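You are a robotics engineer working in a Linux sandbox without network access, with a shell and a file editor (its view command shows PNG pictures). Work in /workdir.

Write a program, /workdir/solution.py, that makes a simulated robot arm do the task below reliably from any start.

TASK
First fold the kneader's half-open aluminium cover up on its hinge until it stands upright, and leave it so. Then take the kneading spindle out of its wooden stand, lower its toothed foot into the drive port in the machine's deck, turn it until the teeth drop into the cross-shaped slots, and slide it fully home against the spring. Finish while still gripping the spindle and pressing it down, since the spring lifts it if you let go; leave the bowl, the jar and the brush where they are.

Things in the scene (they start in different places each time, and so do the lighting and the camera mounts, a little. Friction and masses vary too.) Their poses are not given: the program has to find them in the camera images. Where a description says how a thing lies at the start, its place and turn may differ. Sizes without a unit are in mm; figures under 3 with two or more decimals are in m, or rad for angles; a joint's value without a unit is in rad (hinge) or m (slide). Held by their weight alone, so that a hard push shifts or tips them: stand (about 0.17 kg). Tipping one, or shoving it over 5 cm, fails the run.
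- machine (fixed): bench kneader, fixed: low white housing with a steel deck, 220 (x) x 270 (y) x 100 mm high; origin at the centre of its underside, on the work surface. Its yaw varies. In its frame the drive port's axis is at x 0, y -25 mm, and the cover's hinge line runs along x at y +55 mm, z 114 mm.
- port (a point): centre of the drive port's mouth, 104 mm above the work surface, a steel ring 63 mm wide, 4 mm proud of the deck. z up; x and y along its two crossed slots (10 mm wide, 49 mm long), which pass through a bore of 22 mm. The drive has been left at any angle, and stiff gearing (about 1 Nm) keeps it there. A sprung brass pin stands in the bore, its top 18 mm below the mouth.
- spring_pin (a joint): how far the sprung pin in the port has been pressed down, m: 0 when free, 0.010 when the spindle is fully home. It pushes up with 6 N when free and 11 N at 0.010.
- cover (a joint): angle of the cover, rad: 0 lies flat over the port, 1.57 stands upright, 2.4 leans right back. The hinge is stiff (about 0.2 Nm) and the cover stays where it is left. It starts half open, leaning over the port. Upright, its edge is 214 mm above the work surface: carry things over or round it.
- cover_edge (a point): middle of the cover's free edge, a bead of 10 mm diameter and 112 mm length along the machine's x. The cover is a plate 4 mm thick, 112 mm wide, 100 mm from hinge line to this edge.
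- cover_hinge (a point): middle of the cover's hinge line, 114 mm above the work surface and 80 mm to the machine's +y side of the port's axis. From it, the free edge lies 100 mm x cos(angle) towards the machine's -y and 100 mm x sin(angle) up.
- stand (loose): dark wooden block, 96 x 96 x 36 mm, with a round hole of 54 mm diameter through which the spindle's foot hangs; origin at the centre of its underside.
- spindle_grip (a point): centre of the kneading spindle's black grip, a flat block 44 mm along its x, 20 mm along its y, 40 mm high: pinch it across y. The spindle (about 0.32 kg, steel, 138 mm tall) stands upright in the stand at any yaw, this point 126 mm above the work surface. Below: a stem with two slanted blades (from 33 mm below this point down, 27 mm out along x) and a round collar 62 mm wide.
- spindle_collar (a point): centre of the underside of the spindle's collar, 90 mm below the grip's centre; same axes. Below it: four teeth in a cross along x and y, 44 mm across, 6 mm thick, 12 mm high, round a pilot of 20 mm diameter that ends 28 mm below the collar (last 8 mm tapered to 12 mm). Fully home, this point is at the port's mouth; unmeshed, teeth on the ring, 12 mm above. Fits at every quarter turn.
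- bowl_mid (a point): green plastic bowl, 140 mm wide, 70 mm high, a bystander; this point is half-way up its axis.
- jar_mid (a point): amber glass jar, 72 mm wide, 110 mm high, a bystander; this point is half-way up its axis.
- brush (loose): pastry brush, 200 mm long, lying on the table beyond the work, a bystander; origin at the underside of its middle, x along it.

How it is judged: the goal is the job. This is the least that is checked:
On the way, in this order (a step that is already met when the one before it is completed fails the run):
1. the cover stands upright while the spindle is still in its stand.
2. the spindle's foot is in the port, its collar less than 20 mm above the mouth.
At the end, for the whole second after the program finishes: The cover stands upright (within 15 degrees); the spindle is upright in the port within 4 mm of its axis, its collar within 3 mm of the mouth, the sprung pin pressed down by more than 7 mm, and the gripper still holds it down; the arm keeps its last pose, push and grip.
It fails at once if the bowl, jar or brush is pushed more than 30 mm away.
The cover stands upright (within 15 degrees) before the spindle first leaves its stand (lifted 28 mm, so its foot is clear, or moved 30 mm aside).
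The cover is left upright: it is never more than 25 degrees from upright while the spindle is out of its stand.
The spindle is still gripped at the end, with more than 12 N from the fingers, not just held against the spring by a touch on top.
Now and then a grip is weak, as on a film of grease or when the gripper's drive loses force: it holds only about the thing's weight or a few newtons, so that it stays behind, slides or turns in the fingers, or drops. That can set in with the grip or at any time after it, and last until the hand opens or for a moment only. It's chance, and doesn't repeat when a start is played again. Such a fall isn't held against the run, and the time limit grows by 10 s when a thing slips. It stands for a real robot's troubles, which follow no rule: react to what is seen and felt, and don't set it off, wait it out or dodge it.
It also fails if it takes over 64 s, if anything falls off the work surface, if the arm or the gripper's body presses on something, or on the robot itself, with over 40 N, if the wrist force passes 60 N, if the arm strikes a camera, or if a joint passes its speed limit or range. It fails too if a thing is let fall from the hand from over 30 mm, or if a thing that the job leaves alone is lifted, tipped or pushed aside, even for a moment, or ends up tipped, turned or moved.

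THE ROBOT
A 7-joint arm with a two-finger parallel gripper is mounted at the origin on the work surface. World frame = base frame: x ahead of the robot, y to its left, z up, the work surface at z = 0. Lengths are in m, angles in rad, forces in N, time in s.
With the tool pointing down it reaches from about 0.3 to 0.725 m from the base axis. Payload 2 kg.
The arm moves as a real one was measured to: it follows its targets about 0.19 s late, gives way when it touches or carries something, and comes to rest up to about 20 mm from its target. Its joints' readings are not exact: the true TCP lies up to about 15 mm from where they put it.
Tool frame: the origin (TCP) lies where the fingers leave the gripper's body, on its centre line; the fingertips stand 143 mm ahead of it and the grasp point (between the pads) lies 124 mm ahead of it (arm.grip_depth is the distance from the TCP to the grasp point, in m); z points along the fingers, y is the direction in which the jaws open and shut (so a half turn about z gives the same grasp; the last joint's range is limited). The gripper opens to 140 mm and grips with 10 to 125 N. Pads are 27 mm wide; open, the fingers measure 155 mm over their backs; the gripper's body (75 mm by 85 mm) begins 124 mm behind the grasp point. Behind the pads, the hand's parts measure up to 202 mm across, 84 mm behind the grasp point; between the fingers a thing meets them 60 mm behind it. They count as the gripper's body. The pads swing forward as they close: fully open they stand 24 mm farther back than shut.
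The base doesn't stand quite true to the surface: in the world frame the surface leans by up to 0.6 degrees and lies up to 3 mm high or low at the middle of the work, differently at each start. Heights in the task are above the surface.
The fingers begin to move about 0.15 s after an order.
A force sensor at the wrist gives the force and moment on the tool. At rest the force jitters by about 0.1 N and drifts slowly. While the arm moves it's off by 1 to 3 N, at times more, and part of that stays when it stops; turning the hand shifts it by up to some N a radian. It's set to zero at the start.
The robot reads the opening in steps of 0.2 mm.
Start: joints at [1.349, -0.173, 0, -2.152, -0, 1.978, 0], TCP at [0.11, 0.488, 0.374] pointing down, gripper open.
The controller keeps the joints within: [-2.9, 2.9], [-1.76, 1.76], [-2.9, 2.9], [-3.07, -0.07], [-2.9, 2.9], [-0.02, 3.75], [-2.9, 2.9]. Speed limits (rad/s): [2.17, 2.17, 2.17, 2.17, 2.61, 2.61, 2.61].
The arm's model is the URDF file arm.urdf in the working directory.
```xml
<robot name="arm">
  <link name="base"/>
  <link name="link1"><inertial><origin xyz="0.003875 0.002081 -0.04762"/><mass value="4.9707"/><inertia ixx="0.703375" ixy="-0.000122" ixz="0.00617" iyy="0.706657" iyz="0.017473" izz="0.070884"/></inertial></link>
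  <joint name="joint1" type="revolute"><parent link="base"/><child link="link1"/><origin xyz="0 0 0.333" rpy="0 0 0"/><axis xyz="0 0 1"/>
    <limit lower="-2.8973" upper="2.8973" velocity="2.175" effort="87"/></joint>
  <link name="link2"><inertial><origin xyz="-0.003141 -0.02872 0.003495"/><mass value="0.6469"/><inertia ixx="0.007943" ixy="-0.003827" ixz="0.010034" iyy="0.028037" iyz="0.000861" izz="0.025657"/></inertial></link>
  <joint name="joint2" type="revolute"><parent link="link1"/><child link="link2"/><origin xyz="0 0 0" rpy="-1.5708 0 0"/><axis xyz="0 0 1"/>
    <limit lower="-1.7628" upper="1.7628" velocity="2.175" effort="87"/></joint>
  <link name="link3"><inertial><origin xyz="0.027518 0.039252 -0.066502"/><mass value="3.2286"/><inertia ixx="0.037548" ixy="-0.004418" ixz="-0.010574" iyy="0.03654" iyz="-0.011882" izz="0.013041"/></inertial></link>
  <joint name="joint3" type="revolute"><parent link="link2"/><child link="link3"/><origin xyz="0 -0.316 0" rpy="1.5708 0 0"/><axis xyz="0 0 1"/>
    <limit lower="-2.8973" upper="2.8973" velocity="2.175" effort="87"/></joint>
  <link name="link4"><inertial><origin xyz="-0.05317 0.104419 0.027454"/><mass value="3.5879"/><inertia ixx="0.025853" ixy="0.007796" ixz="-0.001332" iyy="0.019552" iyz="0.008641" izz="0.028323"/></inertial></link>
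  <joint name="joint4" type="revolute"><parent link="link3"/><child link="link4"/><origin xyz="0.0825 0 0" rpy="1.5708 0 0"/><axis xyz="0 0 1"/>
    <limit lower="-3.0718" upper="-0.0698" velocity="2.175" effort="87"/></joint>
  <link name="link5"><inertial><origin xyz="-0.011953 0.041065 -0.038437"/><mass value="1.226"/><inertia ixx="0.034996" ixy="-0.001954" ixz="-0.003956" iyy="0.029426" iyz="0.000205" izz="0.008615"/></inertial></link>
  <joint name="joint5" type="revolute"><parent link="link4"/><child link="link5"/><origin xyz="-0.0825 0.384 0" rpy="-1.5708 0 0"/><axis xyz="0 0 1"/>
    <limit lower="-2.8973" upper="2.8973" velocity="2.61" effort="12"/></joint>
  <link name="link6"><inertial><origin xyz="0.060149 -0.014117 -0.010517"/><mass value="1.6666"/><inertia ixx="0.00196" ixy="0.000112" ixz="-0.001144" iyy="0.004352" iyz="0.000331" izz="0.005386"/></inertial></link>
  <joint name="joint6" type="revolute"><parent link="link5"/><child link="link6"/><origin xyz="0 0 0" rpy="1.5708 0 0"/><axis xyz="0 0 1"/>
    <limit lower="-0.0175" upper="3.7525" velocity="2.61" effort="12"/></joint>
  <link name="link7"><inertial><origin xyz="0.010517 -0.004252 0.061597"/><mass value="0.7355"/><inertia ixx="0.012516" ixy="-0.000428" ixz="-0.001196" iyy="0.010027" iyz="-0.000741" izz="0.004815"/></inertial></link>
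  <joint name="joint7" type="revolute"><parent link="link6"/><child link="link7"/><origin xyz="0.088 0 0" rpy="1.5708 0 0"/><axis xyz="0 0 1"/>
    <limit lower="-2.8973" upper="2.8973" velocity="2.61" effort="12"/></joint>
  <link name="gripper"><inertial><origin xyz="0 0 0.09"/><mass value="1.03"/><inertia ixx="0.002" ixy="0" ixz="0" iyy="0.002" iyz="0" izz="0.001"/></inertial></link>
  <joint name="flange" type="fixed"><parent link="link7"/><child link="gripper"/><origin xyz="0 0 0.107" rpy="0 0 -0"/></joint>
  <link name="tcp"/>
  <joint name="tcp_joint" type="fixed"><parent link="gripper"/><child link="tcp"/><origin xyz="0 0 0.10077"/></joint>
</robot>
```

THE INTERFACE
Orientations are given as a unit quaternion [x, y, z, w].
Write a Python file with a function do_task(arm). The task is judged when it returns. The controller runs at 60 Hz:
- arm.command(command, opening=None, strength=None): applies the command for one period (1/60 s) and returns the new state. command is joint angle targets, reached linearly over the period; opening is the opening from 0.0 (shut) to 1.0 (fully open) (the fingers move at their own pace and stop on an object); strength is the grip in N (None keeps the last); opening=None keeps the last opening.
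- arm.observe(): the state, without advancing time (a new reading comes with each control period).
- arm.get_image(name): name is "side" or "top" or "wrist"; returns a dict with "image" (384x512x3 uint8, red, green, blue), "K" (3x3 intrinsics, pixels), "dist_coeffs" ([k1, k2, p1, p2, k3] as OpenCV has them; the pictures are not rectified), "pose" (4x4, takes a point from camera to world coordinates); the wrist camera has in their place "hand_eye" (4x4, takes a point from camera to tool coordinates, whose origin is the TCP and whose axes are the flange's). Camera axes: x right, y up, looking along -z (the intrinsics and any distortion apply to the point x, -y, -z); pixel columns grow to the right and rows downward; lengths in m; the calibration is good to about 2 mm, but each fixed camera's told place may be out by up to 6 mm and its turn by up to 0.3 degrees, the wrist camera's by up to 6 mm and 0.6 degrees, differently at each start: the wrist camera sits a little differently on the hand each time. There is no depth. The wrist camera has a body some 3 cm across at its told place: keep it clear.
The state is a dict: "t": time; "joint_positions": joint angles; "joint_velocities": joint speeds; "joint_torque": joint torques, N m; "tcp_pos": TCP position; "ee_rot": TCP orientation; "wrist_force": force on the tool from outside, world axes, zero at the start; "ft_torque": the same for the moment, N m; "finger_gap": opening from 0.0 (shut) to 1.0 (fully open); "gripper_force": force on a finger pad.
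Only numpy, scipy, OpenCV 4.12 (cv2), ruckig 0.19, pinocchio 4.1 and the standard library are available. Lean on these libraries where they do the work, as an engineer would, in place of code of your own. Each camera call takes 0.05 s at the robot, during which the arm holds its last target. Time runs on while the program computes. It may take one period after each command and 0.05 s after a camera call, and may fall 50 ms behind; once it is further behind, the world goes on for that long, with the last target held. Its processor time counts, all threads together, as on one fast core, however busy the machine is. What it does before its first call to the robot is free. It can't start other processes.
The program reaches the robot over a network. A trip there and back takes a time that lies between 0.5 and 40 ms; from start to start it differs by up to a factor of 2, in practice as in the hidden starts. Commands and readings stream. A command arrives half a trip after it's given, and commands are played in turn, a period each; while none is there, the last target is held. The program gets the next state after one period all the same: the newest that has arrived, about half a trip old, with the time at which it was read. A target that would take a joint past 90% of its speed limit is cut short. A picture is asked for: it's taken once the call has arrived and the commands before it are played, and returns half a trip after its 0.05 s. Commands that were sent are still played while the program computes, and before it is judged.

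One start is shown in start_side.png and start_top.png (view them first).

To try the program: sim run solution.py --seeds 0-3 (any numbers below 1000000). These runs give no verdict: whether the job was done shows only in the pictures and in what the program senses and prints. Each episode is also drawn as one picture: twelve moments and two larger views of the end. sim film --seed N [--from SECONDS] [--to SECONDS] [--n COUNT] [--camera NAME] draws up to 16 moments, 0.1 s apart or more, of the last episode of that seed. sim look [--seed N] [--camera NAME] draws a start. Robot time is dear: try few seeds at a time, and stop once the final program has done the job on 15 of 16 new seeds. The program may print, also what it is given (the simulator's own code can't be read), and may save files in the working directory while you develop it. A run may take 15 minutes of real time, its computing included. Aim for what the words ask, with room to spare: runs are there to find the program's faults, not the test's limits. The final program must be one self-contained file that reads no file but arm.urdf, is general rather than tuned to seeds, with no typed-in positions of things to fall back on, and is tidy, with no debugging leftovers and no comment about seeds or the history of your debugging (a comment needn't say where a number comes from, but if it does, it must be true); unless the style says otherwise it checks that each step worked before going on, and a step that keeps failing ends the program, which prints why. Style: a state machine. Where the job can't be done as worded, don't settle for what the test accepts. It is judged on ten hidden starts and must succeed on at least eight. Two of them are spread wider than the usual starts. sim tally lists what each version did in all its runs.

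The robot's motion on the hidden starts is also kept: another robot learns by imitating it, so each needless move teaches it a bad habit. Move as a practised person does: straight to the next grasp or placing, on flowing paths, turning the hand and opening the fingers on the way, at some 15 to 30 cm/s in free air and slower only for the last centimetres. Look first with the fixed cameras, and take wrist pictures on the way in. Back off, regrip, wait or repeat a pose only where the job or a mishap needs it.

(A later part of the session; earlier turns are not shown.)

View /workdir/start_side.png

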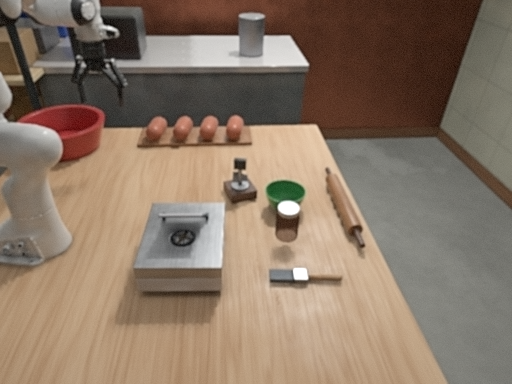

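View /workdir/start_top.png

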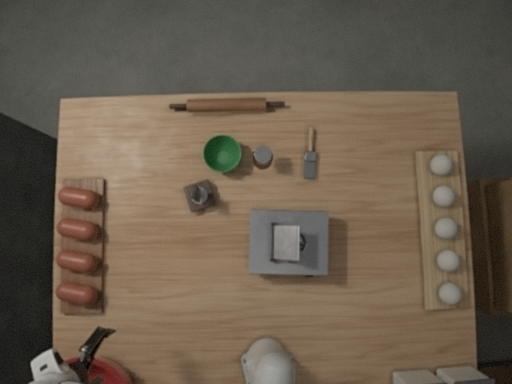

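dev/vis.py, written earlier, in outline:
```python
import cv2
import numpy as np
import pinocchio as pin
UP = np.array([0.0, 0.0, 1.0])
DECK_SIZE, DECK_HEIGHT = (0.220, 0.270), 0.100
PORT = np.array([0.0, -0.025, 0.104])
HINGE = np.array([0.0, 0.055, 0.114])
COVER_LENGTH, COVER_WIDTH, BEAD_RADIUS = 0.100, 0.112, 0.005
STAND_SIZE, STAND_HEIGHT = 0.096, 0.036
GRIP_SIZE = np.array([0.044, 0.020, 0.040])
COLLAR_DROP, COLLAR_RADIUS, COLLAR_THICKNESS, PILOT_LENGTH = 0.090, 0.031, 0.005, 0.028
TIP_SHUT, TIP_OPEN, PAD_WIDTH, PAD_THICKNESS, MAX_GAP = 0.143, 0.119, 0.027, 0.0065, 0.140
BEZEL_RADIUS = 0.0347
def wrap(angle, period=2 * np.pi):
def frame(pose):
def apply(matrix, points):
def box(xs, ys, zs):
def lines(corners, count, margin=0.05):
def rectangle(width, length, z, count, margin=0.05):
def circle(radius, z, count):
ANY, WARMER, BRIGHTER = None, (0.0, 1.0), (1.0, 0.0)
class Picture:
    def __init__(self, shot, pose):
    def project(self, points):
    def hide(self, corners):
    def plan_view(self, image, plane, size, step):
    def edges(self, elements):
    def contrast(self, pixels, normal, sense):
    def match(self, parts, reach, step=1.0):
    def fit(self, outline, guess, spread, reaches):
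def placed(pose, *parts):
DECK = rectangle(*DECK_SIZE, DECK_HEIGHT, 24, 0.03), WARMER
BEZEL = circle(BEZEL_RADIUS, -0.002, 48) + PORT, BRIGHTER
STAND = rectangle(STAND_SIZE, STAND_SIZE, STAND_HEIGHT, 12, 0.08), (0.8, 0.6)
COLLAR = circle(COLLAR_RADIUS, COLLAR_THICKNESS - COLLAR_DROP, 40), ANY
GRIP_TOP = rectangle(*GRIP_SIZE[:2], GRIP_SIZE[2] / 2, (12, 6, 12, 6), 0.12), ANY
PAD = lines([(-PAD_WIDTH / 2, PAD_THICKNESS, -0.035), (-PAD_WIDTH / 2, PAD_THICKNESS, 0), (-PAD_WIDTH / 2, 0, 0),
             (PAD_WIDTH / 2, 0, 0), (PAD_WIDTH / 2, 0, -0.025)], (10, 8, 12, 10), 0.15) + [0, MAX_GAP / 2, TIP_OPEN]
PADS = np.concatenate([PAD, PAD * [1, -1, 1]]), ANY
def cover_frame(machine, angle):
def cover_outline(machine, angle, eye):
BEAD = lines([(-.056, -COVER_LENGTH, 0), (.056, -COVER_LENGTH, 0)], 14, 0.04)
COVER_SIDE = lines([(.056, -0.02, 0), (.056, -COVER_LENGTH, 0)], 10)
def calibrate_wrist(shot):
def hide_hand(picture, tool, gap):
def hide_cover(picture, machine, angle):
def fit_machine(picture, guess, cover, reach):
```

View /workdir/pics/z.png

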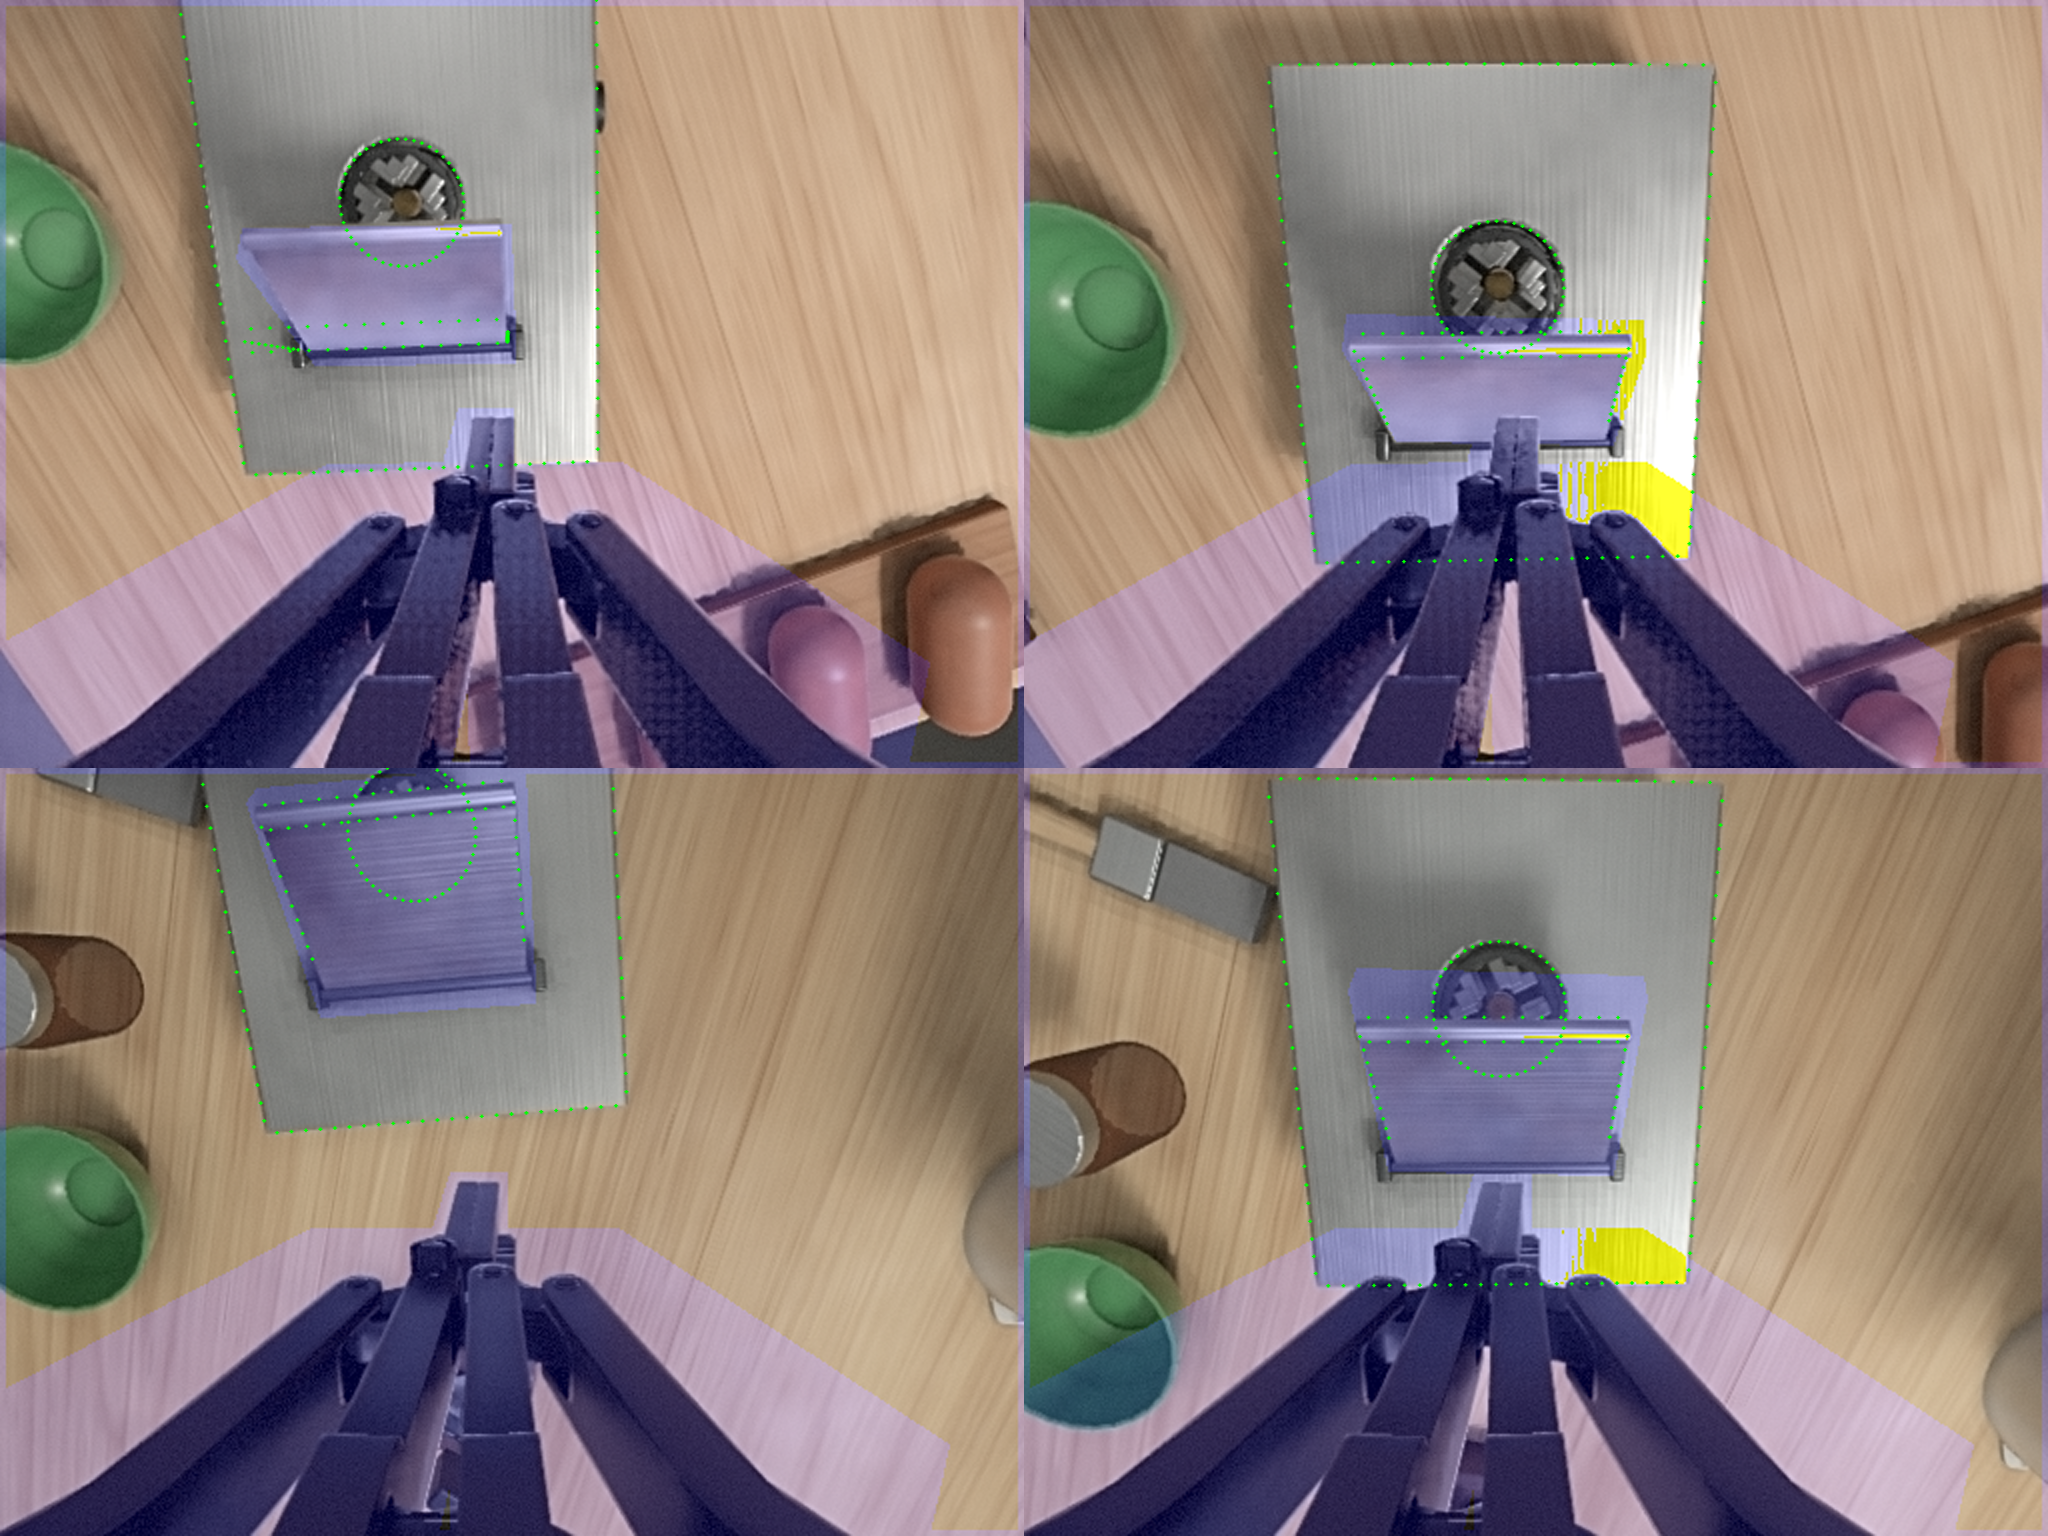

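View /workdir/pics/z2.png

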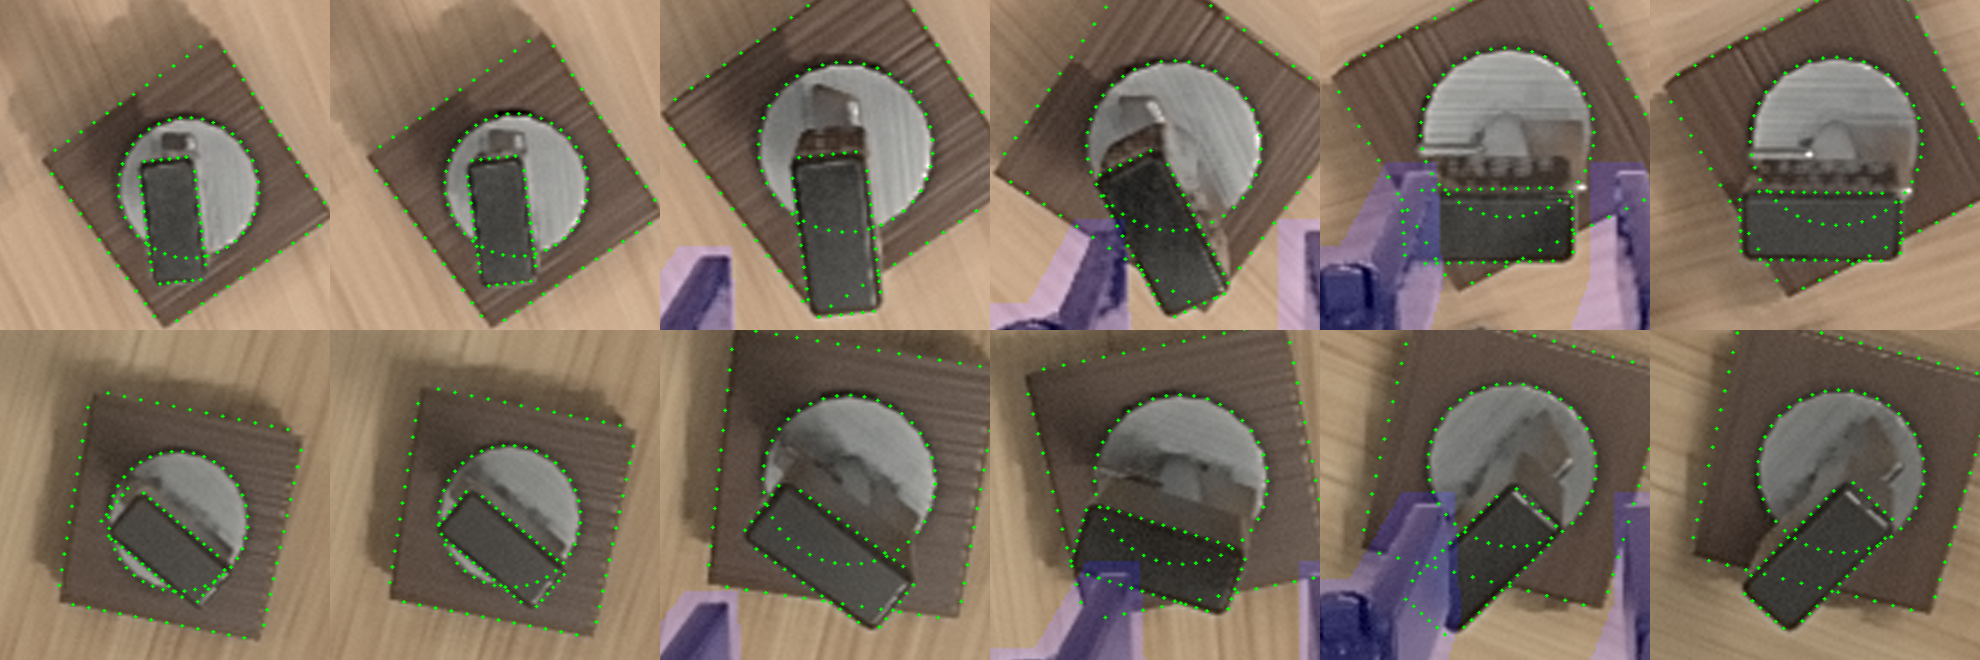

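```bash
cd /workdir; cat > dev/t2.py <<'E'
import sys,pickle,time; sys.path.insert(0,'dev')
from vis import *
from scipy.optimize import least_squares
from scipy.interpolate import CubicHermiteSpline
np.set_printoptions(precision=2,suppress=True,linewidth=170)
model=pin.buildModelFromUrdf('arm.urdf'); data=model.createData(); F=model.getFrameId('tcp')
def fk(q): pin.framesForwardKinematics(model,data,q); return data.oMf[F].homogeneous.copy()
for h,ang in (('a959ca',.82),('5059ec',.66)):
    D=pickle.load(open(f'data/ex_{h}.pkl','rb')); HE,_,_=calibrate_wrist(D['d']['wrist'])
    top=Picture(D['d']['top'],D['d']['top']['pose'])
    m0,q=top.fit(lambda p:placed(p,DECK),[*D['m'][:2],0,D['m'][2]],[.01,.01,.001,.05],(3,2))
    s0_=[*D['st'][:2],0]
    Y=np.radians(np.arange(0,90,6)); r=[top.match(placed([*s0_,y],STAND),2) for y in Y]; i=np.argmax([x[0] for x in r]); st0=np.array([*(s0_+r[i][1]),Y[i]])
    st0,_=top.fit(lambda p:placed(p,STAND),st0,[.01,.01,.001,.1],(2,2))
    obs=[]
    for i,(tag,c,s0,s1,n) in enumerate(D['pics']):
        sp=CubicHermiteSpline([s0['t'],s1['t']],[s0['joint_positions'],s1['joint_positions']],[s0['joint_velocities'],s1['joint_velocities']])
        q=sp(s1['t']-.05); T=fk(q); pic=Picture(c,T@HE); hide_hand(pic,T,s1['finger_gap']*.14)
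        if 1<i<7:
            m,_=fit_machine(pic,[*m0,0,0],ang,34); obs.append((0,q,np.linalg.inv(T)@frame(m)@frame([*PORT,0]),tag))
        elif i>8:
            g=st0.copy(); g[:3]+=pic.match(placed(g,STAND,(circle(.031,.041,30),WARMER)),36,2)[1]
            st,_=pic.fit(lambda p:placed([*p],STAND,(circle(.0313,.041,30),WARMER)),g,[.01,.01,.01,.1],(6,3,2)); obs.append((1,q,np.linalg.inv(T)@frame(st)@frame([0,0,.036,0]),tag))
    tip=frame([0,0,.119,0])
    def errs(x):
        C=tip@frame([0,0,0,*x[7:10]])@np.linalg.inv(tip); out=[]
        for k,q,M,tag in obs:
            W=fk(q+x[:7])@C@M; R=frame(np.r_[m0,0,0]+x[10:16])@frame([*PORT,0]) if k==0 else frame(st0+x[16:20])@frame([0,0,.036,0])
            out.append(np.r_[W[:3,3]-R[:3,3],pin.log3(W[:3,:3]@R[:3,:3].T)*([1,1,1] if k==0 else [0,0,1])])
        return np.array(out)
    sg=np.r_[[.01]*7,[.005]*3,.006,.006,.002,.005,.005,.005,.006,.006,.003,.03]
    x=least_squares(lambda x:np.r_[(errs(x)/[.0005,.0005,.0015,.006,.006,.003]).ravel(),x/sg],np.zeros(20),x_scale=sg).x
    print('dq',x[:7]*1e3,'cam',x[7:10]*1e3,'mach',x[10:16]*1e3,'stand',x[16:]*1e3)
    for o,e,e0 in zip(obs,errs(x),errs(0*x)): print(o[3].ljust(8),e*1e3,'   ',e0*1e3)
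E
OMP_NUM_THREADS=1 python dev/t2.py
```

```text
dq [  3.58  21.44   8.16  -0.5   11.88 -14.89  24.17] cam [ 6.04 15.41 -5.93] mach [-6.38 -1.66  1.25 -1.51 -3.3   1.7 ] stand [-5.01  1.95  0.78 -0.86]
overmv   [ 1.04 -0.09  0.28 -1.82 -7.24 -0.63]     [ 11.67  -7.51  16.4   -4.04 -37.62  19.7 ]
over     [ 0.09  0.56  0.    1.07  4.99 -1.82]     [ 10.49  -8.94  15.81  -3.57 -25.98  18.21]
frontmv  [-0.55 -1.1  -0.51  2.91  0.09 -0.76]     [  9.47 -10.7   15.05  -1.95 -30.76  19.51]
front    [-0.2   0.21  0.58  0.46 -1.34  2.19]     [  6.27  -8.77  14.87  -6.64 -31.83  23.95]
back     [-0.42  0.42  0.36 -1.83 -1.25  0.52]     [  8.28  -8.44  15.6   -7.81 -32.58  21.92]
stand    [ 0.53  0.37 -1.93  0.    0.    1.15]     [  5.15 -17.5   14.82  -0.    -0.    21.95]
lowmv    [ 0.22 -0.12 -3.15  0.    0.    0.2 ]     [  4.79 -17.68  13.46  -0.     0.    21.43]
low      [-0.45 -1.32  1.15  0.    0.    2.48]     [  2.86 -16.41  16.92   0.    -0.    26.27]
turnmv   [-0.72 -0.25  0.42  0.    0.    1.61]     [  2.01 -14.74  16.05  -0.    -0.    25.27]
turn     [ 0.11  0.73  2.33  0.    0.   -4.86]     [  2.91 -11.21  17.75   0.     0.    18.17]
small    [ 0.27  0.61  1.37  0.    0.   -0.59]     [  2.97 -11.77  16.9   -0.     0.    22.35]
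dq [ 7.1   3.18  5.   -5.37 15.33 -5.6  23.62] cam [ 5.91 -1.79  4.59] mach [ 4.56 -4.67 -0.66  0.27 -0.23  4.01] stand [ 2.05 -1.59  2.29  3.93]
overmv   [ 1.16 -0.4  -1.19  4.5   5.15  1.76]     [ 15.96 -15.64   5.48  -2.41 -11.85  24.28]
over     [-0.52  0.7   0.05  1.25 -0.09 -2.11]     [ 12.23 -16.64   5.78  -7.13 -15.74  20.21]
frontmv  [-0.41 -0.54 -0.17 -0.4   4.53 -0.41]     [ 11.61 -18.     5.36  -9.03 -10.68  21.93]
front    [-0.1  -0.15  0.44  5.63 -8.22  0.47]     [  7.45 -18.91   4.44  -4.58 -20.8   23.73]
back     [-0.09  0.35  0.49 -6.01 -0.43  0.37]     [ 10.42 -17.2    5.37 -14.35 -14.88  23.58]
stand    [ 0.12 -0.1   1.2   0.    0.    1.57]     [17.96 -7.91  8.5   0.   -0.   27.61]
lowmv    [-0.09  0.24 -1.02  0.    0.   -2.42]     [17.47 -7.41  6.22 -0.    0.   23.87]
low      [ 0.13  0.09 -1.18 -0.    0.   -2.16]     [14.94 -6.49  5.86 -0.   -0.   27.17]
turnmv   [ 0.04 -0.29  0.15  0.    0.    0.07]     [14.9  -7.18  7.19  0.   -0.   29.44]
turn     [-0.09  0.1   0.51  0.    0.    2.47]     [14.59 -7.62  7.57  0.   -0.   31.96]
small    [-0.09 -0.05  0.92  0.    0.    0.52]     [14.75 -8.36  7.9   0.    0.   29.72]
```

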